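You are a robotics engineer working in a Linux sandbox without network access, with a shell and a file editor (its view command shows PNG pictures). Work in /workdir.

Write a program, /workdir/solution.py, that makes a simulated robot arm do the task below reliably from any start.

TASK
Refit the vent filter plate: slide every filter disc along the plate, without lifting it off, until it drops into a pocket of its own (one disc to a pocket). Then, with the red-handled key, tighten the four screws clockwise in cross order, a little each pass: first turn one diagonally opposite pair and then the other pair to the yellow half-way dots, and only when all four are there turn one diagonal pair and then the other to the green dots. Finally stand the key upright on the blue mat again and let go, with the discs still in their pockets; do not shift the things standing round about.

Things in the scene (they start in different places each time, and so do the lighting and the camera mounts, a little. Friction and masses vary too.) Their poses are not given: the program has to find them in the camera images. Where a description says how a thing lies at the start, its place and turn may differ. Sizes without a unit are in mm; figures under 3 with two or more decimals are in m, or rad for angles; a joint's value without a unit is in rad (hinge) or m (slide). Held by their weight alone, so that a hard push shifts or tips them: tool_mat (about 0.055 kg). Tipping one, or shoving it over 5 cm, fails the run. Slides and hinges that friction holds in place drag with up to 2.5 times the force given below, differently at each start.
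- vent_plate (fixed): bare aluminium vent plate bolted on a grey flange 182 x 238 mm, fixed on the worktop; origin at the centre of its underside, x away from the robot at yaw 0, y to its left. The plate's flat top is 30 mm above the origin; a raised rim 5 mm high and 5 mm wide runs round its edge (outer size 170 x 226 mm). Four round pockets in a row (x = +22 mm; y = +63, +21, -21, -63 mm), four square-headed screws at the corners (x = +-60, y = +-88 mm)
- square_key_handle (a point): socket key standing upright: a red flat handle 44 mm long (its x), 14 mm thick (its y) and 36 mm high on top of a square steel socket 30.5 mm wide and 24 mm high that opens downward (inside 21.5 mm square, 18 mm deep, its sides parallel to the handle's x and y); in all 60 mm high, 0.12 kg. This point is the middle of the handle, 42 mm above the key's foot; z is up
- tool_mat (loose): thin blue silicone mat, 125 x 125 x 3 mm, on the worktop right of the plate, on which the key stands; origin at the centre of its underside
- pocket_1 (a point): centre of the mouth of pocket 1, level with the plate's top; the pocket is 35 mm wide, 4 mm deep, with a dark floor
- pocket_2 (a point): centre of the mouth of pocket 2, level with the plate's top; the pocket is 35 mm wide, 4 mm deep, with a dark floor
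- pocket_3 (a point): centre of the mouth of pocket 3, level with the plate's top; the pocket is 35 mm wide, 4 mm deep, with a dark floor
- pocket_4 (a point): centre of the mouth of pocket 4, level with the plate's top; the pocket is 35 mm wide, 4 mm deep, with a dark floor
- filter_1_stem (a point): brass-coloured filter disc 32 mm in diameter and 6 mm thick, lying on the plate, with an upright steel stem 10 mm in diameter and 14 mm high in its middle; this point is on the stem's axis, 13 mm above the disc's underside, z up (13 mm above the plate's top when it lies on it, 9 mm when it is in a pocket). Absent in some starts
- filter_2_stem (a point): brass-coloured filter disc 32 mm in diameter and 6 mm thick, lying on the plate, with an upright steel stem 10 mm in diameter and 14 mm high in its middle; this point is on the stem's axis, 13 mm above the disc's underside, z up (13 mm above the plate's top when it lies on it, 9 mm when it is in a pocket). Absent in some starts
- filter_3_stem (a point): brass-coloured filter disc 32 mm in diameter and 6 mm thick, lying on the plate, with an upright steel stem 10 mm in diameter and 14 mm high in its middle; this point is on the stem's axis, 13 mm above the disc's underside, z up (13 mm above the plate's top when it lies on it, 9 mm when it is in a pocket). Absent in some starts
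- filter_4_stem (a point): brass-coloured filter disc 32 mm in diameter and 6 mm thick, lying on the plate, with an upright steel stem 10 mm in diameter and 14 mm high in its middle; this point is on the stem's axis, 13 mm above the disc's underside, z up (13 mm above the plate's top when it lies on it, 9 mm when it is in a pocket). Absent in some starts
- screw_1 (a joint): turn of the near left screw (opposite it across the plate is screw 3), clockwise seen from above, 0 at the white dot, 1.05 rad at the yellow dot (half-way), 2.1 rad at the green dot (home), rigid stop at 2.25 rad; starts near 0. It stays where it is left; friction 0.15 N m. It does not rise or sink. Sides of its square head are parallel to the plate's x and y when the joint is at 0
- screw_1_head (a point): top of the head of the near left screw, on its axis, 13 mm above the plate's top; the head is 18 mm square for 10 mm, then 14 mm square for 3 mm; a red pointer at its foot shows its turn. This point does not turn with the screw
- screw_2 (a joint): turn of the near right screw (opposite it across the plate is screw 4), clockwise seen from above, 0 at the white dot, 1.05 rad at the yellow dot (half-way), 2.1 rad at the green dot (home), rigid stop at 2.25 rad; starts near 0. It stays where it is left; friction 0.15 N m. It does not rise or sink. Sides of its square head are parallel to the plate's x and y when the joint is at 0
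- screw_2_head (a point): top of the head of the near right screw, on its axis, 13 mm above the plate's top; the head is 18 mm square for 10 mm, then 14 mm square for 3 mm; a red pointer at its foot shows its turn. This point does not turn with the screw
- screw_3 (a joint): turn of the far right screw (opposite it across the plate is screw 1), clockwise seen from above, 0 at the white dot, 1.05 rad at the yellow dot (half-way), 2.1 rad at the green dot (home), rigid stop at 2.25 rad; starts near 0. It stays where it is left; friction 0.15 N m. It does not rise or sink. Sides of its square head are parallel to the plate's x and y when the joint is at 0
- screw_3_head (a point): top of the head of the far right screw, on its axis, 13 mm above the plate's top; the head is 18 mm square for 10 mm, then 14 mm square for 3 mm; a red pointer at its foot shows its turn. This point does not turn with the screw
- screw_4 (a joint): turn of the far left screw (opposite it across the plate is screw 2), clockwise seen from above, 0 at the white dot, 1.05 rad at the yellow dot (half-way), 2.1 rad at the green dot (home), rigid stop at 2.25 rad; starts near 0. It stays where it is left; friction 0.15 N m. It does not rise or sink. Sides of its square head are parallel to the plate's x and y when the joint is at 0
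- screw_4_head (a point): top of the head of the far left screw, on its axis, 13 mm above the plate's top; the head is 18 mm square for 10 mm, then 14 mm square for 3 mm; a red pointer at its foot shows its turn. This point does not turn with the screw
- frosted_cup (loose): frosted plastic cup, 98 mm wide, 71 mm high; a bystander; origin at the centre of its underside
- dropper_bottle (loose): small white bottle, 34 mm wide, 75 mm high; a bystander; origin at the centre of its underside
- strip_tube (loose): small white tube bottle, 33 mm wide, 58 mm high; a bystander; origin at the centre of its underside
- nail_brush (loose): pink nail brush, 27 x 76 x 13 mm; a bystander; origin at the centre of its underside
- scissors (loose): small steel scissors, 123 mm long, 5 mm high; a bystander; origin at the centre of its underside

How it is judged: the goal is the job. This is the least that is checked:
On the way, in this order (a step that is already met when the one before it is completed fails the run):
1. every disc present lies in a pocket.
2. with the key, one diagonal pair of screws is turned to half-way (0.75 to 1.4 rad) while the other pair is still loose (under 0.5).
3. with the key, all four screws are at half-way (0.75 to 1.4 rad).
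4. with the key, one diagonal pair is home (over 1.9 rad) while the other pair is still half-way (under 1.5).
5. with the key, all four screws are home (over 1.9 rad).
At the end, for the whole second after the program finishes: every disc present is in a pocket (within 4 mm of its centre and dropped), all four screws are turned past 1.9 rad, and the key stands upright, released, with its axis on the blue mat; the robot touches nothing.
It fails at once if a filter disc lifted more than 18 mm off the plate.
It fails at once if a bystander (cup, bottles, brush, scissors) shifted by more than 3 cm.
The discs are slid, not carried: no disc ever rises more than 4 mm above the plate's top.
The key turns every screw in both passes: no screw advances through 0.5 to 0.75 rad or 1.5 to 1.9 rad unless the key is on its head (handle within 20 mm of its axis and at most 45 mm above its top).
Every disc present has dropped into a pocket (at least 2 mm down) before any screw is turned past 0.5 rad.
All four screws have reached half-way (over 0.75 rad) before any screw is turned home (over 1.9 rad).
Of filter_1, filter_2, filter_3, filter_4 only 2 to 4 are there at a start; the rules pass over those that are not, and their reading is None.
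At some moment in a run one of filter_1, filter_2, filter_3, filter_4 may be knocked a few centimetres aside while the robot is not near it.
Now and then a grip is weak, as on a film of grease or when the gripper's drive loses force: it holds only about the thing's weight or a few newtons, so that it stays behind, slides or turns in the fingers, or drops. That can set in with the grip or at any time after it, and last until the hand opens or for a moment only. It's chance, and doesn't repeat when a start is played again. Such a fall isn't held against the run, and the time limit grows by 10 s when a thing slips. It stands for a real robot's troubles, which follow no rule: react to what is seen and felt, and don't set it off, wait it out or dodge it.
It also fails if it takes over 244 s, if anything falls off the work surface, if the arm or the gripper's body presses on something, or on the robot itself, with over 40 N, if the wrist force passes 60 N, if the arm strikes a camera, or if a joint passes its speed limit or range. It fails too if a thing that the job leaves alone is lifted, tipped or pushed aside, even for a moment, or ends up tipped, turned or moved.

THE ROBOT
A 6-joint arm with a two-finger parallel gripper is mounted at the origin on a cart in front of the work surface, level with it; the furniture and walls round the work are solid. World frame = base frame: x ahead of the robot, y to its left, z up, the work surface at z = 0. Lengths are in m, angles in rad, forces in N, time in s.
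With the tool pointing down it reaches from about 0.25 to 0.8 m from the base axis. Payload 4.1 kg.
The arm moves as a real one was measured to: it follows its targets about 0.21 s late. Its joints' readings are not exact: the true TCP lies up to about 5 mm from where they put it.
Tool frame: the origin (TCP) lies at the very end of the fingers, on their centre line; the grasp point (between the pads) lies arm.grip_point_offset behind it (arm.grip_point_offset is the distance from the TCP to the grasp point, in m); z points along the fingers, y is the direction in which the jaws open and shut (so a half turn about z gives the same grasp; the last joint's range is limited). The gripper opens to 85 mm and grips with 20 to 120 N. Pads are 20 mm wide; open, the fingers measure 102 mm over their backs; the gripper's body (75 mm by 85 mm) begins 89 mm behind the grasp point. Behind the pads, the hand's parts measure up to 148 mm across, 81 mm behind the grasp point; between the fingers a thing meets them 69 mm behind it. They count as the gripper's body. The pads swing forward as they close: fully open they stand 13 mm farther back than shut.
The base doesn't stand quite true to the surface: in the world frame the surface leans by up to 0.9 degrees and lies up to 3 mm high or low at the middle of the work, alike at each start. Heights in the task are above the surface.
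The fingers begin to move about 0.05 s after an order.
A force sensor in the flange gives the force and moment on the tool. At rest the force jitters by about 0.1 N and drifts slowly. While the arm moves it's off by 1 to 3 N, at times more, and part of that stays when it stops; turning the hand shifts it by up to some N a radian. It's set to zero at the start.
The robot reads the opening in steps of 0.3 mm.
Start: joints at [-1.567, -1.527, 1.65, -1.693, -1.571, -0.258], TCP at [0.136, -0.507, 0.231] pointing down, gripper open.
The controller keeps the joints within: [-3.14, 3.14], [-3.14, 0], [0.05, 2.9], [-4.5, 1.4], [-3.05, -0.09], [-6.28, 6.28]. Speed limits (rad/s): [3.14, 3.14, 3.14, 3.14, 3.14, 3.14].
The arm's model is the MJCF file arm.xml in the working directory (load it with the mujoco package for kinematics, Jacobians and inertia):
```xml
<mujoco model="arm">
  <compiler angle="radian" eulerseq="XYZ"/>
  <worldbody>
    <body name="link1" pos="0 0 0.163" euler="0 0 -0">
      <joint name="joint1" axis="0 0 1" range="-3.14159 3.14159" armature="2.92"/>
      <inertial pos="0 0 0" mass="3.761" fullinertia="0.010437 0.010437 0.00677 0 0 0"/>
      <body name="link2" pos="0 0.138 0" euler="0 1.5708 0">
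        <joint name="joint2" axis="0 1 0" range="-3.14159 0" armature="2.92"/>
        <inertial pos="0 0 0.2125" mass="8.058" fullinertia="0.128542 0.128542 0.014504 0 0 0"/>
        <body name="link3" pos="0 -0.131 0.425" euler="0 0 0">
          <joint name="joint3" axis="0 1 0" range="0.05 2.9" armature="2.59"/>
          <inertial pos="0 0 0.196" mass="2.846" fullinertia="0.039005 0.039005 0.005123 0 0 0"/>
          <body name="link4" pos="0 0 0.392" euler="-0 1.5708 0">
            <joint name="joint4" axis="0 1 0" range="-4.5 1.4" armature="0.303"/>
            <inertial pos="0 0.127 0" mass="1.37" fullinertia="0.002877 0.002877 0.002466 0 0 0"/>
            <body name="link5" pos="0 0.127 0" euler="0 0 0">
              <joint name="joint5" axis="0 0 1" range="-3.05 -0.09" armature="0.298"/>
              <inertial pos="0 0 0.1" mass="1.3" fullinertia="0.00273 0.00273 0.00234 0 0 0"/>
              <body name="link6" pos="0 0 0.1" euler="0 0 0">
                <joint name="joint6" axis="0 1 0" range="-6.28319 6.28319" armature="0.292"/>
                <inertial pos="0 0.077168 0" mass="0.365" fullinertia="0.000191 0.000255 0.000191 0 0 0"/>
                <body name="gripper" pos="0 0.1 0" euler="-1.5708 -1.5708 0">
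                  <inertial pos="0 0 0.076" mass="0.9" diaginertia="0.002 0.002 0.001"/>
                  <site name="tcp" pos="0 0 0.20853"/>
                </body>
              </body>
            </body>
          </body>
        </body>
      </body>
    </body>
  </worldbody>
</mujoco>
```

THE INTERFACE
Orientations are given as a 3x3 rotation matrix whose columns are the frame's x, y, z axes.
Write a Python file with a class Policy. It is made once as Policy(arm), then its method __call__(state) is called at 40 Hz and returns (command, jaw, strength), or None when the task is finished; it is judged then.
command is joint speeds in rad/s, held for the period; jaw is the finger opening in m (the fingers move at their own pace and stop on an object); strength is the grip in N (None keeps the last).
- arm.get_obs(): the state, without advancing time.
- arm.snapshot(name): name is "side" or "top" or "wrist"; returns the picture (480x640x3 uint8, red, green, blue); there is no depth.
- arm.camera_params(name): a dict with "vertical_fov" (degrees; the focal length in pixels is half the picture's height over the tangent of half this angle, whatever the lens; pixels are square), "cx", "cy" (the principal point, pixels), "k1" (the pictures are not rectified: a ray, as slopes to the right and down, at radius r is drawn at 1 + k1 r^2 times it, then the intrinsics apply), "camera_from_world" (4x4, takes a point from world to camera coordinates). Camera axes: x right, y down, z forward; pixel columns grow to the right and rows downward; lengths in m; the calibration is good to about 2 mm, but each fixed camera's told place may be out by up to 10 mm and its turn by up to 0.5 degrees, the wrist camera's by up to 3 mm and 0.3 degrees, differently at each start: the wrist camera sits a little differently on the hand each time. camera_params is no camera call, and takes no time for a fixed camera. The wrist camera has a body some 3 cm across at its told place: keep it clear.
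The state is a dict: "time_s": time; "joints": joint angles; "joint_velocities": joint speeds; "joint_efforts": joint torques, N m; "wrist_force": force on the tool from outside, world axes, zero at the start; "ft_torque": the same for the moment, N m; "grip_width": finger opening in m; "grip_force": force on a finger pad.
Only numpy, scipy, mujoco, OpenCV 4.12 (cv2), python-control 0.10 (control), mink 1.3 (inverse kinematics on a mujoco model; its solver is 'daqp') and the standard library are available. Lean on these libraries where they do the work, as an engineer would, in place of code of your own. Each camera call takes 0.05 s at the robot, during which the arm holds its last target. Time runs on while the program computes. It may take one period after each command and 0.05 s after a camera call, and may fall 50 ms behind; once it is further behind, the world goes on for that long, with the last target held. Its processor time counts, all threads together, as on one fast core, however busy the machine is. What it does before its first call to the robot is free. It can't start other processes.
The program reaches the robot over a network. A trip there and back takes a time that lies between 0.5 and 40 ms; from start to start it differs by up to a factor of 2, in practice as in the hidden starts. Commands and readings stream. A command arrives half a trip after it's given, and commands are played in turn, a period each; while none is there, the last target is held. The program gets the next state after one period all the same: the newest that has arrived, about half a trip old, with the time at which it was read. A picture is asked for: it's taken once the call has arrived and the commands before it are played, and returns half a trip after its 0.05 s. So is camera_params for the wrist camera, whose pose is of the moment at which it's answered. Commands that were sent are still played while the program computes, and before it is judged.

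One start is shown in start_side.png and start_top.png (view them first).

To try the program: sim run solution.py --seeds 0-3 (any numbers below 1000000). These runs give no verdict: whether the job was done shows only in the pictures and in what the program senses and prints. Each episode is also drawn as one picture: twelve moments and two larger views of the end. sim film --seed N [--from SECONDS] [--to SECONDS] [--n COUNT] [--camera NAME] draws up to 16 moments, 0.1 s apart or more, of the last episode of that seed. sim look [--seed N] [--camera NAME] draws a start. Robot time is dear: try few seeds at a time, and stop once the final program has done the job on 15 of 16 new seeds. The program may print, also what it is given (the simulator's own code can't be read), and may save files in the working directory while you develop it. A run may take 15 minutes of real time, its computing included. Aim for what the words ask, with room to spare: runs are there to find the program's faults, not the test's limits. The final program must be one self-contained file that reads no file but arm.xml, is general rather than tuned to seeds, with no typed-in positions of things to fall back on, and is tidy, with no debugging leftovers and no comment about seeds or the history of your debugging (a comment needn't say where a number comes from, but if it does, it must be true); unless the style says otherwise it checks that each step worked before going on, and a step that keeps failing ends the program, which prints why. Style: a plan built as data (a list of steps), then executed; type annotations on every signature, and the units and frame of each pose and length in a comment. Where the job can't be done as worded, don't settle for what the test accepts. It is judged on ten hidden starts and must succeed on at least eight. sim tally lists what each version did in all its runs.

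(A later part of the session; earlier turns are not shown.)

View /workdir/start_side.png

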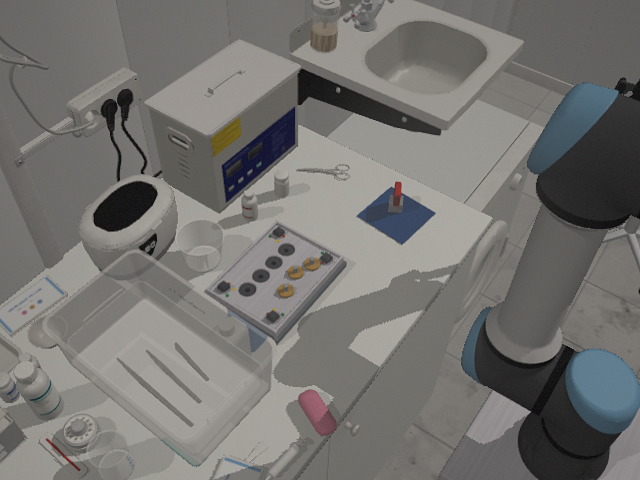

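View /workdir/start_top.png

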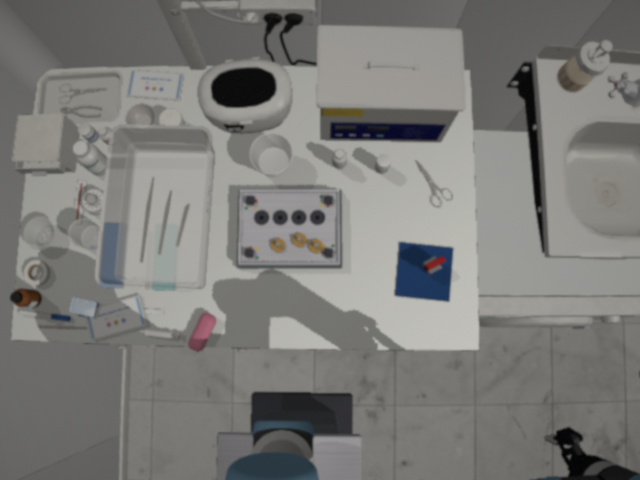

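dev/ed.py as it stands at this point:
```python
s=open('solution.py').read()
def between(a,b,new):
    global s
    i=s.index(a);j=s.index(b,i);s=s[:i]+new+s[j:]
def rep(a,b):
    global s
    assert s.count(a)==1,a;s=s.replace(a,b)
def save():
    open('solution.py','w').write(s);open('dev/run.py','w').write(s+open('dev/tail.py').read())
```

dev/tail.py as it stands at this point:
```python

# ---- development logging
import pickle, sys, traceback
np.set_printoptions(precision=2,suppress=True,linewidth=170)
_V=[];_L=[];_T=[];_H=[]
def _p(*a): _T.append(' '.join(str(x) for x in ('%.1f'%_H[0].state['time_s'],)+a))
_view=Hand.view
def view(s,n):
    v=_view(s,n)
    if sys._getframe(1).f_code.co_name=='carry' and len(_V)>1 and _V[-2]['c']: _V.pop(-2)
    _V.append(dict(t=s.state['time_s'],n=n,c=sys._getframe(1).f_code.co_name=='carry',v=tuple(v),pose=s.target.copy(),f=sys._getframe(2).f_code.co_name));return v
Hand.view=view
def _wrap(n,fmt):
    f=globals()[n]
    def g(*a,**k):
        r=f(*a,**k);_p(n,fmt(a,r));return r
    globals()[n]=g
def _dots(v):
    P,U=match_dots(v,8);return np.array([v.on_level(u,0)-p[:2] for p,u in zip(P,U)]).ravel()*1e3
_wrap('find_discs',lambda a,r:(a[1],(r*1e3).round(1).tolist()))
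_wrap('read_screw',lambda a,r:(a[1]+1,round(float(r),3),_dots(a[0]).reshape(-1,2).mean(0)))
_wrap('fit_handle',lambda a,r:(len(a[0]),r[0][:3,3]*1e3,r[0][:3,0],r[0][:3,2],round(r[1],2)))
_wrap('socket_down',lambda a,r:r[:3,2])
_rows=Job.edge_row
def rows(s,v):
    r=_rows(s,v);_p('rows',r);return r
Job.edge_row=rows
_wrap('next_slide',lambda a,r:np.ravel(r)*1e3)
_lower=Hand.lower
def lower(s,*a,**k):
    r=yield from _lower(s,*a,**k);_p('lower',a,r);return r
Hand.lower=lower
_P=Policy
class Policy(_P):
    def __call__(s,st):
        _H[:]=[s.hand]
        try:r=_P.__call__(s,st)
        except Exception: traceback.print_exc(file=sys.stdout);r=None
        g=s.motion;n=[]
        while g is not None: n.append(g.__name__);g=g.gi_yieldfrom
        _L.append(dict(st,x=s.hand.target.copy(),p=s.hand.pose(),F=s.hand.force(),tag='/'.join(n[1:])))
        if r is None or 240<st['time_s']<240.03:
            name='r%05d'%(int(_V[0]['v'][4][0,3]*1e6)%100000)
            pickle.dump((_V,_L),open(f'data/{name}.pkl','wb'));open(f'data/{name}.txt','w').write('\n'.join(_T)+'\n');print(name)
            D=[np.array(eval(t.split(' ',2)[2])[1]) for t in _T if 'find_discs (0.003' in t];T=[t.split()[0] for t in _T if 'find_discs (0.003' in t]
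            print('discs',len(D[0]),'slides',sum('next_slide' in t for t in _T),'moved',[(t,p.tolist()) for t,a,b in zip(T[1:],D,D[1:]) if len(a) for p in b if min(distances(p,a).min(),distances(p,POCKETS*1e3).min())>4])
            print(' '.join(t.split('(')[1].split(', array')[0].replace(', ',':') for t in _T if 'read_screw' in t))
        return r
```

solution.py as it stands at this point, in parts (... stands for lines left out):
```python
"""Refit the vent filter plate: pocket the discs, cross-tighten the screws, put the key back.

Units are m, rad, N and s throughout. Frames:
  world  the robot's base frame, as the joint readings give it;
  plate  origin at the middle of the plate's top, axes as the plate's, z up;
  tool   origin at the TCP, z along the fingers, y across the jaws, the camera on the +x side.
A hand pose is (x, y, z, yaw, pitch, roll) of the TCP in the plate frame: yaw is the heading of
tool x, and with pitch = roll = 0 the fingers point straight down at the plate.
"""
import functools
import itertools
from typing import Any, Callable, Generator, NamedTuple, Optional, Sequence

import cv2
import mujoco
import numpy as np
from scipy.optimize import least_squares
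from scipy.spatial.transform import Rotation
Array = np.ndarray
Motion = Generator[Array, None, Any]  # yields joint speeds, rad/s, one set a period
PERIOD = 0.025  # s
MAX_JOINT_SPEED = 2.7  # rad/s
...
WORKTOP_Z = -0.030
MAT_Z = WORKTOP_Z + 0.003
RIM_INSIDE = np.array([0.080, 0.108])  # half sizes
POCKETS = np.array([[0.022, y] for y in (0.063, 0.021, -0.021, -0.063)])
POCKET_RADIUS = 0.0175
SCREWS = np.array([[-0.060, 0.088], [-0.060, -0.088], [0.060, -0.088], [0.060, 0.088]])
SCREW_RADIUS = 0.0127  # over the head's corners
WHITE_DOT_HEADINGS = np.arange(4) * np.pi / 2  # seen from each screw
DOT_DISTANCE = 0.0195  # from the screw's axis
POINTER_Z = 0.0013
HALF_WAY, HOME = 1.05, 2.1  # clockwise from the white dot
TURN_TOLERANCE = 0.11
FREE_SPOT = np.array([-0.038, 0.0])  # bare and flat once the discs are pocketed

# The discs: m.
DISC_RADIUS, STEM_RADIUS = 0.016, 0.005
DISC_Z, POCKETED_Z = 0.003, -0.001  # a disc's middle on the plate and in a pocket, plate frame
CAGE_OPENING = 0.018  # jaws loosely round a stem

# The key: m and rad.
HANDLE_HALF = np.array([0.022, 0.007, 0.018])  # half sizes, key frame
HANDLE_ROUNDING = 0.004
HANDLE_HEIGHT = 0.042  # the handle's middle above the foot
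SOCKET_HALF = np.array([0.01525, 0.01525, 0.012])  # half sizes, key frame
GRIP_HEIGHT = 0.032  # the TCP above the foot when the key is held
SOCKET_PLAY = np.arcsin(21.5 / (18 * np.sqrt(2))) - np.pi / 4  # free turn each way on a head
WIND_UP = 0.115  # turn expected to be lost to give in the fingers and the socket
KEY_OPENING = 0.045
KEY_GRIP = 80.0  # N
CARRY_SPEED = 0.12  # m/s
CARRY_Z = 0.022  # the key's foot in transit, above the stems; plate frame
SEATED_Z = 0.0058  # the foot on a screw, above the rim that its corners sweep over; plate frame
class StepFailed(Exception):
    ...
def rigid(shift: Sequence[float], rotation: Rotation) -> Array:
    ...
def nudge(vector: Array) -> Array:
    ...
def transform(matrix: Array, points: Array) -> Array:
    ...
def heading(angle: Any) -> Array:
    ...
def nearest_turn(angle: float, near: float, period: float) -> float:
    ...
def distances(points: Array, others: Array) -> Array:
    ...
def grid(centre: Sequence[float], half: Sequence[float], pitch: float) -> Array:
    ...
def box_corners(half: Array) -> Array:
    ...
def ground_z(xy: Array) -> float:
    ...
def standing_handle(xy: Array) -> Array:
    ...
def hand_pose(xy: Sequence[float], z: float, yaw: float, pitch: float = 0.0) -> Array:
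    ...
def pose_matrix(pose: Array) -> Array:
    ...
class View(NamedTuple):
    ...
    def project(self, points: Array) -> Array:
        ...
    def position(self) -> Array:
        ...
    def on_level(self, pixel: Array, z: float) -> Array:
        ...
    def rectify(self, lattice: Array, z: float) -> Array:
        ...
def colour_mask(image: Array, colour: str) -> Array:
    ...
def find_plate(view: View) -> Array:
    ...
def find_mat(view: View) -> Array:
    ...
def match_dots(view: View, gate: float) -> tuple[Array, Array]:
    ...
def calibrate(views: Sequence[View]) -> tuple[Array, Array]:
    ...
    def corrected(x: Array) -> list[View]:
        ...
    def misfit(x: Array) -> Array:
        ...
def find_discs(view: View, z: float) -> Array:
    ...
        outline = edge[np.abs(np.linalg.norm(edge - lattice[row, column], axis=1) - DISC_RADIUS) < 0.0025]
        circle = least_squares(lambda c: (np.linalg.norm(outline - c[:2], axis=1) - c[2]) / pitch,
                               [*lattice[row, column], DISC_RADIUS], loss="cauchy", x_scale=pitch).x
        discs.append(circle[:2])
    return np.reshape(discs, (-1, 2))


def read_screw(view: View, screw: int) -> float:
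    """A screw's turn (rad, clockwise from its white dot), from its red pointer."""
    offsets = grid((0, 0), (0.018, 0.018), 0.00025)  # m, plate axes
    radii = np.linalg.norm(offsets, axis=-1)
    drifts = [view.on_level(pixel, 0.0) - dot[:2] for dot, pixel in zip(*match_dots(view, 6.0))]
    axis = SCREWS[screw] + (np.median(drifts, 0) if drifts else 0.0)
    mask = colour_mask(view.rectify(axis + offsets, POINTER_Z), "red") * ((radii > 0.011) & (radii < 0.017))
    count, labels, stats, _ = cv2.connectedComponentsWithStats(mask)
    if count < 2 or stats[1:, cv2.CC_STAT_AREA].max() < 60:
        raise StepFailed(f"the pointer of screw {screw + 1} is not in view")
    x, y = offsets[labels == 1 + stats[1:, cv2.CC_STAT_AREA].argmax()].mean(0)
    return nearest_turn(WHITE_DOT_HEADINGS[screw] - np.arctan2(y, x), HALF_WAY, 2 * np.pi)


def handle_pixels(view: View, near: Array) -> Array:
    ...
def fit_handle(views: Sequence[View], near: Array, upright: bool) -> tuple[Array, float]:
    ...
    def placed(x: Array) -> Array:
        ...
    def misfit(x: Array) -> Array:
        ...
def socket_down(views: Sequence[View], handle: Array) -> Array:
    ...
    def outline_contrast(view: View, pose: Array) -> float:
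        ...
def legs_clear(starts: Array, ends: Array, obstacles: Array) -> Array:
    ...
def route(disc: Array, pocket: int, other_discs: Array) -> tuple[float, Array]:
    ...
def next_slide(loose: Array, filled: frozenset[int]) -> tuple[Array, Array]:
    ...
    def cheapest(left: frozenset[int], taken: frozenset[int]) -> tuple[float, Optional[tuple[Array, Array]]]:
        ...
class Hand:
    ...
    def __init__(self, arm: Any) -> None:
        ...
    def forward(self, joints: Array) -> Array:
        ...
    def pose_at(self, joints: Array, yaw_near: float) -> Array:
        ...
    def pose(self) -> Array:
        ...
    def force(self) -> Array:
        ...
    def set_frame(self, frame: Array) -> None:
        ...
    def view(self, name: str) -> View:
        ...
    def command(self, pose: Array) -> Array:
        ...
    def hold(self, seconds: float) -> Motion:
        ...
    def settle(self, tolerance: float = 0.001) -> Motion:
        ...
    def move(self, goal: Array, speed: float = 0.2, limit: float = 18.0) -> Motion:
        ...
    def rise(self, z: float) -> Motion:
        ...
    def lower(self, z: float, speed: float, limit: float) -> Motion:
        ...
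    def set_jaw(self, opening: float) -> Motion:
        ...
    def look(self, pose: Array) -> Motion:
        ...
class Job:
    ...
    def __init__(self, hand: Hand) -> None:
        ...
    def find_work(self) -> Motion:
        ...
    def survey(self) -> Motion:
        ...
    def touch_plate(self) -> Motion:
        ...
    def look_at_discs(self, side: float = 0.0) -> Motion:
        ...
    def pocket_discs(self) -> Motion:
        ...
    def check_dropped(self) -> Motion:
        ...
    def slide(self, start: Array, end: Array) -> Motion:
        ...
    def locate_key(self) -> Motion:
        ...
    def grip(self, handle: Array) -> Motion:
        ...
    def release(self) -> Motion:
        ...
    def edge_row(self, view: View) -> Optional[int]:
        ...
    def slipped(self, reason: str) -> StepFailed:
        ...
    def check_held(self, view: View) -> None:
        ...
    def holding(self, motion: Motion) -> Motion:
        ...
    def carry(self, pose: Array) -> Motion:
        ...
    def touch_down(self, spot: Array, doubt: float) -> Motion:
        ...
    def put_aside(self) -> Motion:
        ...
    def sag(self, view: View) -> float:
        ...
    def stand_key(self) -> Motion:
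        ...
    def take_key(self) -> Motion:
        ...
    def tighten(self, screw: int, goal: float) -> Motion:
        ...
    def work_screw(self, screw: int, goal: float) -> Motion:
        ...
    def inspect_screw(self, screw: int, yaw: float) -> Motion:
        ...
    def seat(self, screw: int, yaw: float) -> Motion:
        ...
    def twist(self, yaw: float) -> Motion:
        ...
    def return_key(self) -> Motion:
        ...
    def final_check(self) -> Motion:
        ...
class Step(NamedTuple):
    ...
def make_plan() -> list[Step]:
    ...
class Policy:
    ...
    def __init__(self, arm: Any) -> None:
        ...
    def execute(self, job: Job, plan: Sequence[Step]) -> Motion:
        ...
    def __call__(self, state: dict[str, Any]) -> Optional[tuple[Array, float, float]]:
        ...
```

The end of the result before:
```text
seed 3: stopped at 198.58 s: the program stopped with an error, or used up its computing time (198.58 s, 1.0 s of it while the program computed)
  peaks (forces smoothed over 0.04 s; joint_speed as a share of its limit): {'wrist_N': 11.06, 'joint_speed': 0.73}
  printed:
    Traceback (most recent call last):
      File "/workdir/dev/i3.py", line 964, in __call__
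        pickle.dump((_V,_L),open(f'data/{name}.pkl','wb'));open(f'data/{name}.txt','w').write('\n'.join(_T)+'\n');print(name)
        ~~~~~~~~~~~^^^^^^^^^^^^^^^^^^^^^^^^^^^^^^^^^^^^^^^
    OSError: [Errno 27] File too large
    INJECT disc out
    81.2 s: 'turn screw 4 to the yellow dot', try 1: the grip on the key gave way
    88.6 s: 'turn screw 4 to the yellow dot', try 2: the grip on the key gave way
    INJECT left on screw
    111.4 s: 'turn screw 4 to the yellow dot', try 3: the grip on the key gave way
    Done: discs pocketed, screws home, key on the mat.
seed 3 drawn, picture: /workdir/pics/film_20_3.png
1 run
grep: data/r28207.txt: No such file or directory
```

```bash
cd /workdir; rm -f data/r* data/p1*; sed -i "s/pickle.dump((_V,_L)/pickle.dump(([v for v in _V if not v['c']][-50:],_L)/" dev/tail.py; cat solution.py dev/tail.py > dev/run.py; wc -l solution.py; sim film --seed 3 --from 56 --to 135 --n 16 --camera wrist; sed -n '/^class Job/,$p' solution.py
```

View /workdir/pics/part_3_3.png

```text
920 solution.py
picture: /workdir/pics/part_3_3.png
class Job:
    """The skills that the plan is made of. Each checks its result and raises StepFailed."""

    def __init__(self, hand: Hand) -> None:
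        self.hand = hand
        self.mat = np.zeros(2)  # centre, m, plate frame
        self.key = np.zeros(3)  # where the handle was last known to be; m, plate frame
        self.held: Optional[int] = None  # the handle's edge_row while the key is soundly gripped
        self.hang = GRIP_HEIGHT  # the key's foot below the TCP, m
        self.wind_up = np.full(4, WIND_UP)  # rad, corrected for each screw by what a turn achieves
        self.disc_astray = False
        self.discs = np.zeros((0, 2))  # m, plate frame
        self.disc_count = 0
        self.turns: dict[int, float] = {}  # rad, of the screws not touched since they were read

    def find_work(self) -> Motion:
        """Find the plate and the mat roughly with the top camera."""
        hand = self.hand
        hand.set_frame(np.eye(4))
        hand.set_frame(find_plate(hand.view("top")))
        self.mat = find_mat(hand.view("top"))
        yield from hand.hold(PERIOD)

    def survey(self) -> Motion:
        """Fit the plate's pose and the wrist camera's mount to views from three sides."""
        hand, views = self.hand, []
        for yaw, back, z in ((-1.5, 0.02, 0.17), (-0.3, 0.045, 0.12), (1.5, 0.02, 0.17), (0.0, 0.035, 0.07)):
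            views.append((yield from hand.look(hand_pose(-back * heading(yaw), z, yaw))))
        plate, mount = calibrate(views)
        hand.set_frame(hand.frame @ plate)
        self.mat = plate[:2, :2].T @ self.mat  # the shift is the top camera's error, common to plate and mat
        self.key = standing_handle(self.mat)
        hand.mount = mount @ hand.mount

    def touch_plate(self) -> Motion:
        """Feel for the plate's height, which the pictures cannot tell from the camera's height on the hand."""
        hand = self.hand
        yield from self.look_at_discs()
        spots = grid((0, 0), (0.056, 0.056), 0.004).reshape(-1, 2)  # m, plate frame
        room = np.minimum(distances(spots, self.discs).min(1) - 0.012, distances(spots, POCKETS).min(1))
        spot = spots[np.argmax(np.minimum(room, distances(spots, SCREWS).min(1) - 0.008))]
        hand.jaw = 0.0
        yield from hand.move(hand_pose(spot, 0.03, 0.0))
        yield from hand.set_jaw(0.0)
        yield from hand.move(hand_pose(spot, 0.008, 0.0), 0.05, 8.0)
        height = yield from hand.lower(-0.006, 0.006, 3.0)
        yield from hand.rise(0.03)
        if height is None or abs(height) > 0.0045:
            raise StepFailed("the plate was not felt where it was seen")
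        camera, lift = hand.view("wrist").camera, nudge(np.array([0, 0, height, 0, 0, 0]))
        hand.mount = camera @ np.linalg.inv(camera @ lift) @ hand.mount
        hand.set_frame(hand.frame @ lift)

    def look_at_discs(self, side: float = 0.0) -> Motion:
        """Find the discs from above the plate, `side` (m) to its left; returns the view."""
        hand = self.hand
        yield from hand.rise(0.028)
        hand.jaw = 0.085
        view = yield from hand.look(hand_pose((-0.045, side), 0.115, 0.0))
        self.discs = find_discs(view, DISC_Z)
        if not max(2, self.disc_count) <= len(self.discs) <= 4:
            raise StepFailed(f"{len(self.discs)} discs are in view, which cannot be right")
        self.disc_count = len(self.discs)
        return view

    def pocket_discs(self) -> Motion:
        """Slide discs, planning afresh after each, until all are seen to have dropped."""
        for _ in range(10):
            view = yield from self.look_at_discs()
            centres = find_discs(view, POCKETED_Z)
            filled = distances(POCKETS, centres).min(1) < 0.0022
            if filled.sum() == self.disc_count:
                filled &= yield from self.check_dropped()
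            loose = self.discs[distances(self.discs, POCKETS[filled]).min(1, initial=np.inf) > DISC_RADIUS]
            if not len(loose):
                self.disc_astray = False
                return
            yield from self.slide(*next_slide(loose, frozenset(np.flatnonzero(filled).tolist())))
        raise StepFailed("a disc will not drop into a pocket")

    def check_dropped(self) -> Motion:
        """Returns for each pocket whether a disc lies low in it, by the parallax of two views; reads the screws."""
        seen, eyes = [], []
        for side in (0.05, -0.05):  # m
            view = yield from self.look_at_discs(side)
            centres = find_discs(view, POCKETED_Z)
            seen.append(centres[distances(POCKETS, centres).argmin(1)])
            eyes.append(view.position())
            self.turns.update({screw: read_screw(view, screw) for screw in range(4) if SCREWS[screw, 1] * side > 0})
        raised = (seen[1] - seen[0])[:, 1] * eyes[0][2] / (eyes[0] - eyes[1])[1]  # m above a dropped disc
        return (raised < 0.0015) & (np.linalg.norm(np.mean(seen, 0) - POCKETS, axis=1) < 0.0025)

    def slide(self, start: Array, end: Array) -> Motion:
        """Push a disc by its stem with the inside of one finger, so that it rests on the plate until it drops."""
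        hand = self.hand
        direction = np.arctan2(*(end - start)[::-1])
        yaw = nearest_turn(direction + np.pi / 2, -0.3, np.pi)
        slack = CAGE_OPENING / 2 - STEM_RADIUS  # m, between the stem and each pad
        z = 0.014 if distances(start, SCREWS).min() < 0.031 else 0.011  # over a screw, or the discs; m, plate frame
        hand.jaw = CAGE_OPENING
        yield from hand.move(hand_pose(start, 0.030, yaw))
        yield from hand.settle(0.003)
        yield from hand.move(hand_pose(start, z, yaw), 0.025, 7.0)
        yield from hand.move(hand_pose(end + (slack + 0.0005) * heading(direction), z, yaw), 0.035, 10.0)
        yield from hand.settle(0.0003)
        yield from hand.move(hand_pose(end, z, yaw))

    def locate_key(self) -> Motion:
        """Returns the plate-from-handle transform, and whether the key stands square on the mat or the plate."""
        hand = self.hand
        z = self.key[2] + 0.065  # m, plate frame
        yield from hand.rise(max(z, 0.075))
        hand.jaw = 0.085
        yaw = np.clip(hand.target[3], -2.0, 2.0)
        views = [(yield from hand.look(hand_pose(self.key[:2] - 0.04 * heading(yaw), z + 0.05, yaw)))]
        try:
            handle, _ = fit_handle(views, self.key, upright=True)
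        except StepFailed:  # it has tumbled away: take a wider view
            views = [(yield from hand.look(hand_pose(self.key[:2] - 0.04 * heading(yaw), z + 0.22, yaw)))]
            handle, _ = fit_handle(views, self.key, upright=True)
        self.key = standing_handle(handle[:2, 3])
        yaw = nearest_turn(np.arctan2(handle[1, 0], handle[0, 0]), yaw / 2, np.pi)
        views.append((yield from hand.look(hand_pose(self.key[:2] - 0.072 * heading(yaw), z, yaw))))
        handle, misfit = fit_handle(views[1:], self.key, upright=True)
        xy = handle[:2, 3]
        on_flat = np.linalg.norm(xy - self.mat) < 0.065 or np.linalg.norm(xy - FREE_SPOT) < 0.018
        if on_flat and misfit < 1.7 and fit_handle(views, self.key, upright=True)[1] < 2.0:
            return handle, True
        aside = self.key[:2] - 0.04 * heading(yaw) + 0.08 * heading(yaw + np.pi / 2)
        views.append((yield from hand.look(hand_pose(aside, z + 0.01, yaw))))
        handle, misfit = fit_handle(views, self.key, upright=False)
        if misfit > 2.5:
            raise StepFailed("the key's pose cannot be made out")
        return socket_down(views, handle), False

    def grip(self, handle: Array) -> Motion:
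        """Close on the handle (plate-from-handle), leaning with it; returns the pitch (rad) that rights the key."""
        hand = self.hand
        across = 1 if abs(handle[2, 1]) < abs(handle[2, 0]) + 0.4 else 0  # the handle's axis between the jaws
        yaw = nearest_turn(np.arctan2(handle[1, across], handle[0, across]) + np.pi / 2, hand.target[3], np.pi)
        lean = np.arctan2(handle[:2, 2] @ heading(yaw), handle[2, 2])
        if lean > 0.5:  # keep the camera on the upper side
            yaw, lean = nearest_turn(yaw + np.pi, 0.0, 2 * np.pi), -lean
        pose = hand_pose(handle[:2, 3], handle[2, 3], yaw, 0.45 * lean)
        forward = np.r_[pose_matrix(pose)[:3, 2], 0, 0, 0]
        depth = HANDLE_HEIGHT - GRIP_HEIGHT if abs(lean) < 0.8 else 0.005  # m past the handle's middle
        hand.jaw = KEY_OPENING if across else 0.066
        yield from hand.move(pose - 0.05 * forward)
        yield from hand.settle(0.003)
        yield from hand.move(pose + depth * forward, 0.05, 10.0)
        yield from hand.settle()
        yield from hand.set_jaw(0.0)
        self.hang = GRIP_HEIGHT
        if abs(hand.state["grip_width"] - 2 * HANDLE_HALF[across]) > 0.008:
            yield from self.release()
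            raise StepFailed("the fingers missed the handle")
        return pose[4] - lean

    def release(self) -> Motion:
        """Open the fingers clear of the handle."""
        self.held = None
        yield from self.hand.set_jaw(min(0.085, max(KEY_OPENING, self.hand.state["grip_width"] + 0.025)))

    def edge_row(self, view: View) -> Optional[int]:
        """Picture row of the far edge of the handle's top between the fingers, or None if it is not there."""
        try:
            pixels = handle_pixels(view, self.hand.pose()[:3] + [0, 0, HANDLE_HEIGHT - GRIP_HEIGHT])
        except StepFailed:
            return None
        rows = np.flatnonzero(np.bincount(pixels[:, 1]) > 16)  # px: wider than a pointer behind it
        return int(rows[-1]) if len(rows) else None

    def slipped(self, reason: str) -> StepFailed:
        """Halt the hand and note that the key is loose below it; returns the failure to raise."""
        self.hand.target = self.hand.pose()
        self.held, self.key = None, standing_handle(self.hand.target[:2])
        return StepFailed(reason)

    def check_held(self, view: View) -> None:
        """Fail if the key is seen to have moved in the fingers."""
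        row = self.edge_row(view)
        if row is None or abs(row - self.held) > 3:
            raise self.slipped("the key has moved in the fingers")

    def holding(self, motion: Motion) -> Motion:
        """Run a motion, breaking it off if the fingers are felt to lose their hold on the key."""
        hand = self.hand
        width, force = hand.state["grip_width"], hand.state["grip_force"]
        for speeds in motion:
            yield speeds
            if abs(hand.state["grip_width"] - width) > 0.006 or hand.state["grip_force"] < 0.3 * force:
                raise self.slipped("the grip on the key gave way")

    def carry(self, pose: Array) -> Motion:
        """Take the key to a hand pose, glancing at it on the way."""
        for tick, speeds in enumerate(self.hand.move(pose, CARRY_SPEED, 14.0)):
            yield speeds
            if self.held is not None and tick % 12 == 3:
                self.check_held(self.hand.view("wrist"))

    def touch_down(self, spot: Array, doubt: float) -> Motion:
        """Lower the key until its foot, known to within `doubt` (m), is felt to land on a spot (m, plate frame)."""
        hand = self.hand
        yaw, pitch = hand.target[3:5]
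        z = ground_z(spot) + self.hang
        yield from self.carry(hand_pose(spot, hand.target[2], yaw, pitch))
        self.key = standing_handle(spot)
        yield from hand.move(hand_pose(spot, z + doubt, yaw, pitch), 0.06)
        landed = yield from hand.lower(z - 0.003, min(1.5 * doubt, 0.012), 2.5)
        if landed is None:
            self.held = None
        else:
            self.hang = landed - ground_z(spot)

    def put_aside(self) -> Motion:
        """Let go of a badly held key: on the spot if it has come down already, otherwise on a flat place."""
        hand = self.hand
        yield from hand.settle()
        xy = hand.target[:2]
        self.held, self.key = None, standing_handle(xy)
        if hand.state["grip_width"] > 0.005:
            sag = self.sag(hand.view("wrist")) if abs(hand.target[4]) < 0.1 else 0.0
            if sag < 0.015 and hand.target[2] - self.hang - sag - ground_z(xy) > 0.011:
                spot = self.mat if np.linalg.norm(xy - self.mat) < 0.05 else FREE_SPOT
                yield from hand.rise(ground_z(spot) + CARRY_Z + self.hang + sag)
                yield from self.holding(self.touch_down(spot, sag + 0.008))
        yield from self.release()

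    def sag(self, view: View) -> float:
        """Roughly how far (m) the key has slid down the fingers, from the far edge of the handle's top."""
        sags = np.arange(0.0, 0.03, 0.001)
        top = GRIP_HEIGHT - HANDLE_HEIGHT - HANDLE_HALF[2]  # m, tool frame
        edges = np.array([[0.003 - HANDLE_HALF[0], 0.0, top + sag] for sag in sags])  # m, tool frame
        rows = view.project(transform(pose_matrix(self.hand.pose()), edges))[:, 1]
        row = self.edge_row(view)
        return float(sags[-1 if row is None else np.abs(rows - row).argmin()])

    def stand_key(self) -> Motion:
        """Get the key to stand square on a flat place, wherever it is; returns the plate-from-handle transform."""
        hand = self.hand
        if hand.jaw == 0:
            yield from self.put_aside()
        for _ in range(3):
            handle, square = yield from self.locate_key()
            if square:
                return handle
            pitch = yield from self.grip(handle)
            fallen = abs(pitch) > 0.3
            yield from hand.rise(CARRY_Z + HANDLE_HEIGHT + 0.01 * fallen)
            yaw = -np.pi / 2 if fallen else hand.target[3]  # a leaning hand has room on the mat's side
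            yield from self.holding(self.carry(hand_pose(FREE_SPOT, hand.target[2], yaw, pitch)))
            yield from self.holding(self.touch_down(FREE_SPOT, 0.016))
            yield from self.release()
        raise StepFailed("the key will not stand")

    def take_key(self) -> Motion:
        """Grip the standing key, and gauge how far it hangs below the fingers by touching the plate with it."""
        hand = self.hand
        yield from self.grip((yield from self.stand_key()))
        gripped = self.edge_row(hand.view("wrist"))
        yield from self.holding(hand.rise(CARRY_Z + self.hang))
        self.held = gripped
        yield from self.holding(self.touch_down(FREE_SPOT, 0.004))
        if self.held is None:
            raise StepFailed("the key's foot was not felt on the plate")
        yield from self.holding(hand.rise(CARRY_Z + self.hang))

    def tighten(self, screw: int, goal: float) -> Motion:
        """Turn a screw to `goal` (rad, clockwise from its white dot), first making good any mishap."""
        if self.disc_astray:
            yield from self.return_key()
            yield from self.pocket_discs()
        if self.held is None:
            yield from self.take_key()
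        yield from self.holding(self.work_screw(screw, goal))

    def work_screw(self, screw: int, goal: float) -> Motion:
        """Seat the key, turn to `goal` (rad), lift it off and check the pointer."""
        hand = self.hand
        last_yaw = nearest_turn(-goal, np.sign(SCREWS[screw, 1]) * np.pi / 2, np.pi / 2)  # camera outboard
        if screw not in self.turns:
            yield from self.inspect_screw(screw, last_yaw)
        if abs(self.turns[screw] - goal) < TURN_TOLERANCE:
            return
        yield from self.seat(screw, last_yaw + goal - self.turns[screw])
        sense = np.sign(last_yaw - hand.target[3])  # -1 is clockwise
        overrun = sense * (SOCKET_PLAY + self.wind_up[screw])
        yield from self.twist(last_yaw + overrun)
        yield from hand.move(hand_pose(hand.target[:2], hand.target[2], last_yaw + 0.3 * overrun), limit=40.0)
        yield from self.inspect_screw(screw, last_yaw)
        self.wind_up[screw] = np.clip(self.wind_up[screw] + sense * (self.turns[screw] - goal), 0.03, 0.22)
        if abs(self.turns[screw] - goal) >= TURN_TOLERANCE:
            raise StepFailed(f"screw {screw + 1} stands at {self.turns[screw]:.2f} rad")

    def inspect_screw(self, screw: int, yaw: float) -> Motion:
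        """Draw the key back, at a yaw (rad, plate frame), to read a screw; checks the key and the discs too."""
        hand = self.hand
        yield from hand.rise(CARRY_Z + self.hang)
        inboard = SCREWS[screw] - [0, 0.055 * np.sign(SCREWS[screw, 1])]
        yield from self.carry(hand_pose(inboard, hand.target[2], yaw))
        yield from hand.settle(0.0005)
        view = hand.view("wrist")
        self.check_held(view)
        self.disc_astray |= bool((distances(find_discs(view, DISC_Z), POCKETS).min(1) > 0.012).any())
        self.turns[screw] = read_screw(view, screw)

    def seat(self, screw: int, yaw: float) -> Motion:
        """Lower the socket over a screw's head at a yaw (rad, plate frame)."""
        hand = self.hand
        yield from hand.rise(CARRY_Z + self.hang)
        yield from self.carry(hand_pose(SCREWS[screw], CARRY_Z + self.hang, yaw))
        del self.turns[screw]
        stopped = yield from hand.lower(SEATED_Z + self.hang, 0.015, 5.0)
        if stopped is not None and stopped - self.hang > SEATED_Z + 0.001:
            yield from hand.rise(CARRY_Z + self.hang)
            self.held = None
            raise StepFailed("the socket does not go on the head")

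    def twist(self, yaw: float) -> Motion:
        """Turn the seated key to a yaw (rad, plate frame), giving way sideways so that it centres on the screw."""
        hand = self.hand
        rest = yield from hand.hold(0.1)
        start, rest_moment = hand.target[3], hand.state["ft_torque"][2]
        seconds = 0.5 + abs(yaw - start) / 0.7
        for tick in range(1, round((seconds + 0.35) / PERIOD)):
            push = (hand.force() - rest)[:2]
            size = np.linalg.norm(push)
            if size > 35.0 or abs(hand.state["ft_torque"][2] - rest_moment) > 1.2:  # N, N m
                hand.target = hand.pose() - [0, 0, 0, 0.1 * np.sign(yaw - start), 0, 0]
                yield from hand.settle()
                raise StepFailed("the screw resists too much")
            pose = hand.target.copy()
            pose[3] = start + (yaw - start) * (1 - np.cos(np.pi * min(tick * PERIOD / seconds, 1.0))) / 2
            pose[:2] += push * max(0.0, 1 - 4.0 / (size + 1e-9)) * 0.0001 * PERIOD  # 0.1 mm/s per N over 4 N
            yield hand.command(pose)

    def return_key(self) -> Motion:
        """Stand the key on the middle of the mat, let go and see that it stands there."""
        if self.held is None:
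            yield from self.take_key()
        yield from self.holding(self.hand.rise(CARRY_Z + self.hang))
        yield from self.holding(self.touch_down(self.mat, 0.005))
        yield from self.release()
        handle, square = yield from self.locate_key()
        if not square or np.linalg.norm(handle[:2, 3] - self.mat) > 0.03:
            raise StepFailed("the key is not standing on the mat")

    def final_check(self) -> Motion:
        """See that the discs are still pocketed and the screws home, and put right what is not."""
        yield from self.pocket_discs()
        short = [screw for screw, turn in self.turns.items() if turn < HOME - 1.5 * TURN_TOLERANCE]
        for screw in short:
            yield from self.tighten(screw, HOME)
        if short:
            yield from self.return_key()


class Step(NamedTuple):
    """One entry of the plan."""
    name: str
    skill: Callable[..., Motion]
    arguments: tuple = ()
    tries: int = 5


def make_plan() -> list[Step]:
    """The whole job, in order."""
    cross_order = (1, 3, 0, 2)  # indices into SCREWS: one diagonal, then the other
    return [
        Step("find the plate and the mat", Job.find_work),
        Step("survey the plate", Job.survey),
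        Step("touch the plate", Job.touch_plate),
        Step("pocket the discs", Job.pocket_discs),
        Step("take the key", Job.take_key),
        *[Step(f"turn screw {screw + 1} to the {dot} dot", Job.tighten, (screw, goal))
          for dot, goal in (("yellow", HALF_WAY), ("green", HOME)) for screw in cross_order],
        Step("stand the key on the mat", Job.return_key),
        Step("check the discs and the screws", Job.final_check),
    ]


class Policy:
    """Executes the plan, one period a call."""

    def __init__(self, arm: Any) -> None:
        cv2.setNumThreads(1)
        self.hand = Hand(arm)
        self.motion = self.execute(Job(self.hand), make_plan())

    def execute(self, job: Job, plan: Sequence[Step]) -> Motion:
        """Run the steps in turn; one that keeps failing ends the program."""
        for step in plan:
            for attempt in range(1, step.tries + 1):
                try:
                    yield from step.skill(job, *step.arguments)
                    break
                except StepFailed as failure:
                    print(f"{self.hand.state['time_s']:.1f} s: '{step.name}', try {attempt}: {failure}")
            else:
                print(f"Stopped: '{step.name}' failed {step.tries} times.")
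                return
        print("Done: discs pocketed, screws home, key on the mat.")

    def __call__(self, state: dict[str, Any]) -> Optional[tuple[Array, float, float]]:
        self.hand.state = state
        speeds = next(self.motion, None)
        return None if speeds is None else (speeds, self.hand.jaw, KEY_GRIP)
```

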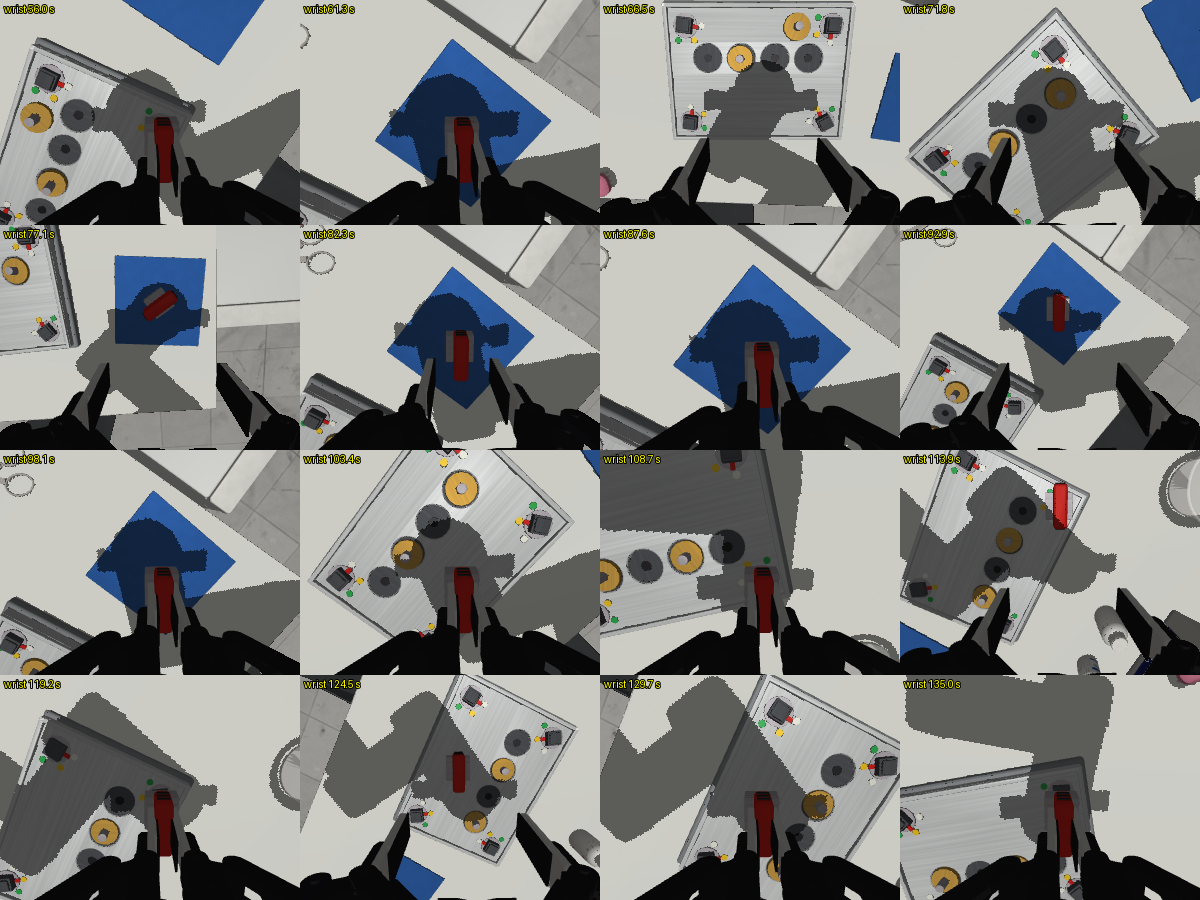

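```bash
cd /workdir; cat > dev/e5.py <<'E'
from ed import *
rep('''    def holding(self, motion: Motion) -> Motion:
        """Run a motion, breaking it off if the fingers are felt to lose their hold on the key."""
        hand = self.hand
        width, force = hand.state["grip_width"], hand.state["grip_force"]
''','''    def holding(self, motion: Motion, least_force: float = 0.3 * KEY_GRIP) -> Motion:
        """Run a motion, breaking it off if the fingers move or their grip falls below `least_force` (N)."""
        hand = self.hand
        width = hand.state["grip_width"]
''')
rep("< 0.3 * force:","< least_force:")
between("            if sag < 0.015 and","        yield from self.release()","""            if hand.target[2] - self.hang - sag - ground_z(xy) > 0.011:
                spot = self.mat if np.linalg.norm(xy - self.mat) < 0.09 else FREE_SPOT
                yield from hand.rise(ground_z(spot) + CARRY_Z + self.hang + sag)
                yield from self.holding(self.touch_down(spot, sag + 0.008), least_force=0.0)
""")
rep('''def read_screw(''','''def local_drift(view: View) -> Array:
    """How far the plate is seen to lie from where the joint readings put it (xy, m, plate axes)."""
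    drifts = [view.on_level(pixel, 0.0) - dot[:2] for dot, pixel in zip(*match_dots(view, 6.0))]
    return np.median(drifts, 0) if len(drifts) > 1 else np.zeros(2)


def read_screw(''')
between("    drifts = [view.on_level(pixel, 0.0) - dot[:2] for dot, pixel in zip(*match_dots(view, 6.0))]\n    axis","    mask = colour_mask(view.rectify(axis","    axis = SCREWS[screw] + local_drift(view)  # m, plate frame\n")
rep('''    def take_key(self) -> Motion:
        """Grip the standing key, and gauge how far it hangs below the fingers by touching the plate with it."""
        hand = self.hand
        yield from self.grip((yield from self.stand_key()))
''','''    def take_key(self) -> Motion:
        """Find the key and pick it up."""
        handle = yield from self.stand_key()
        yield from self.lift_key(handle)

    def lift_key(self, handle: Array) -> Motion:
        """Lift the standing key (plate-from-handle), and gauge how low it hangs by touching the plate with it."""
        hand = self.hand
        yield from self.grip(handle)
''')
between("    def inspect_screw(","        stopped = yield from",'''    def hover(self, xy: Array, yaw: float) -> Motion:
        """Hold the key over a place (m and rad, plate frame); checks the key and the discs, and returns the view."""
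        hand = self.hand
        yield from hand.rise(CARRY_Z + self.hang)
        yield from self.carry(hand_pose(xy, CARRY_Z + self.hang, yaw))
        yield from hand.settle(0.0008)
        view = hand.view("wrist")
        self.check_held(view)
        if (distances(find_discs(view, DISC_Z), POCKETS).min(1) > 0.012).any():
            self.disc_astray = True
            raise StepFailed("a disc is out of its pocket")
        return view

    def inspect_screw(self, screw: int, yaw: float) -> Motion:
        """Draw the key back over the plate, at a yaw (rad, plate frame), and read a screw's pointer."""
        view = yield from self.hover(SCREWS[screw] - [0, 0.055 * np.sign(SCREWS[screw, 1])], yaw)
        self.turns[screw] = read_screw(view, screw)

    def seat(self, screw: int, yaw: float) -> Motion:
        """Lower the socket over a screw's head at a yaw (rad, plate frame)."""
        hand = self.hand
        view = yield from self.hover(SCREWS[screw], yaw)
        yield from hand.move(hand_pose(SCREWS[screw] + local_drift(view), 0.017 + self.hang, yaw), limit=8.0)
        del self.turns[screw]
''')
between("    def return_key(","class Step(",'''    def return_key(self) -> Motion:
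        """Stand the key on the middle of the mat, let go and see that it stands there."""
        for _ in range(2):
            if self.held is not None:
                yield from self.holding(self.hand.rise(CARRY_Z + self.hang))
                yield from self.holding(self.touch_down(self.mat, 0.005))
                yield from self.release()
            handle = yield from self.stand_key()
            if np.linalg.norm(handle[:2, 3] - self.mat) < 0.035:
                return
            yield from self.lift_key(handle)
        raise StepFailed("the key does not stay on the mat")

    def final_check(self) -> Motion:
        """See that the discs are still pocketed, sliding back any that is not, and that the screws are home."""
        yield from self.pocket_discs()
        turns = ", ".join(f"{self.turns[screw]:.2f}" for screw in range(4))
        if min(self.turns.values()) < HOME - 1.5 * TURN_TOLERANCE:
            raise StepFailed(f"the screws stand at {turns} rad")
        print(f"Done: {self.disc_count} discs in pockets, screws at {turns} rad, key on the mat.")


''')
rep('''        print("Done: discs pocketed, screws home, key on the mat.")\n''','')
rep("tool x, and with pitch = roll = 0 the fingers point straight down at the plate.\n","tool x, and with pitch = roll = 0 the fingers point straight down at the plate. Bare lengths and\npositions in the code are in m in the plate frame unless a comment says otherwise.\n")
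rep("the camera on the +x side.\n","the camera on the +x side;\n  handle origin at the middle of the key's handle, x along it, y through it, z away from the socket.\n")
import ed; ed.s=ed.s.replace("half sizes, key frame","half sizes, handle frame")
save()
E
python dev/e5.py; sim run dev/run.py --seeds 12-17
```

```text
seed 12: ran (145.78 s, 1.37 s of it while the program computed)
  peaks (forces smoothed over 0.04 s; joint_speed as a share of its limit): {'wrist_N': 11.65, 'joint_speed': 0.76}
  printed:
    Done: 4 discs in pockets, screws at 2.11, 2.11, 2.11, 2.10 rad, key on the mat.
    r08589
    discs 4 slides 4 moved []
    1:0.154 4:0.152 2:0.034 3:0.022 2:1.02 4:1.064 1:1.011 3:1.063 2:2.102 4:2.1 1:2.105 3:2.098 1:2.114 4:2.101 2:2.114 3:2.106
seed 13: ran (145.31 s, 1.38 s of it while the program computed)
  peaks (forces smoothed over 0.04 s; joint_speed as a share of its limit): {'wrist_N': 10.53, 'joint_speed': 0.76}
  printed:
    Done: 4 discs in pockets, screws at 2.11, 2.11, 2.11, 2.10 rad, key on the mat.
    r47037
    discs 4 slides 4 moved []
    1:0.11 4:0.145 2:0.104 3:0.003 2:1.018 4:1.029 1:1.035 3:1.063 2:2.109 4:2.102 1:2.109 3:2.101 1:2.114 4:2.104 2:2.11 3:2.11
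seed 14: ran (145.43 s, 1.38 s of it while the program computed)
  peaks (forces smoothed over 0.04 s; joint_speed as a share of its limit): {'wrist_N': 9.63, 'joint_speed': 0.78}
  printed:
    Done: 4 discs in pockets, screws at 2.11, 2.10, 2.10, 2.11 rad, key on the mat.
    r45491
    discs 4 slides 4 moved []
    1:0.148 4:0.151 2:0.181 3:0.068 2:0.977 4:0.981 1:1.063 3:1.032 2:2.09 4:2.098 1:2.105 3:2.096 1:2.112 4:2.11 2:2.098 3:2.101
seed 15: ran (147.33 s, 1.27 s of it while the program computed)
  peaks (forces smoothed over 0.04 s; joint_speed as a share of its limit): {'wrist_N': 8.16, 'joint_speed': 0.77}
  printed:
    Done: 4 discs in pockets, screws at 2.10, 2.12, 2.11, 2.10 rad, key on the mat.
    r37252
    discs 4 slides 4 moved []
    1:0.019 4:0.035 2:0.046 3:0.067 2:1.044 4:1.053 1:1.068 3:1.066 2:2.114 4:2.107 1:2.1 3:2.098 1:2.104 4:2.103 2:2.118 3:2.111
seed 16: ran (146.61 s, 1.77 s of it while the program computed)
  peaks (forces smoothed over 0.04 s; joint_speed as a share of its limit): {'wrist_N': 9.14, 'joint_speed': 0.76}
  printed:
    Done: 4 discs in pockets, screws at 2.10, 2.10, 2.11, 2.09 rad, key on the mat.
    r23893
    discs 4 slides 4 moved []
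    1:0.141 4:0.189 2:0.158 3:0.021 2:1.013 4:1.015 1:1.057 3:1.037 2:2.101 4:2.093 1:2.099 3:2.103 1:2.103 4:2.095 2:2.101 3:2.11
seed 17: ran (138.28 s, 1.19 s of it while the program computed)
  peaks (forces smoothed over 0.04 s; joint_speed as a share of its limit): {'wrist_N': 6.89, 'joint_speed': 0.76}
  printed:
    Done: 3 discs in pockets, screws at 2.12, 2.11, 2.11, 2.09 rad, key on the mat.
    r43324
    discs 3 slides 3 moved []
    1:0.088 4:0.11 2:0.106 3:0.173 2:1.008 4:1.023 1:0.98 3:1.045 2:2.107 4:2.098 1:2.117 3:2.095 1:2.121 4:2.095 2:2.109 3:2.107
seed 12 drawn, picture: /workdir/pics/film_26_12.png
seed 13 drawn, picture: /workdir/pics/film_26_13.png
seed 14 drawn, picture: /workdir/pics/film_26_14.png
seed 15 drawn, picture: /workdir/pics/film_26_15.png
seed 16 drawn, picture: /workdir/pics/film_26_16.png
seed 17 drawn, picture: /workdir/pics/film_26_17.png
6 run
```

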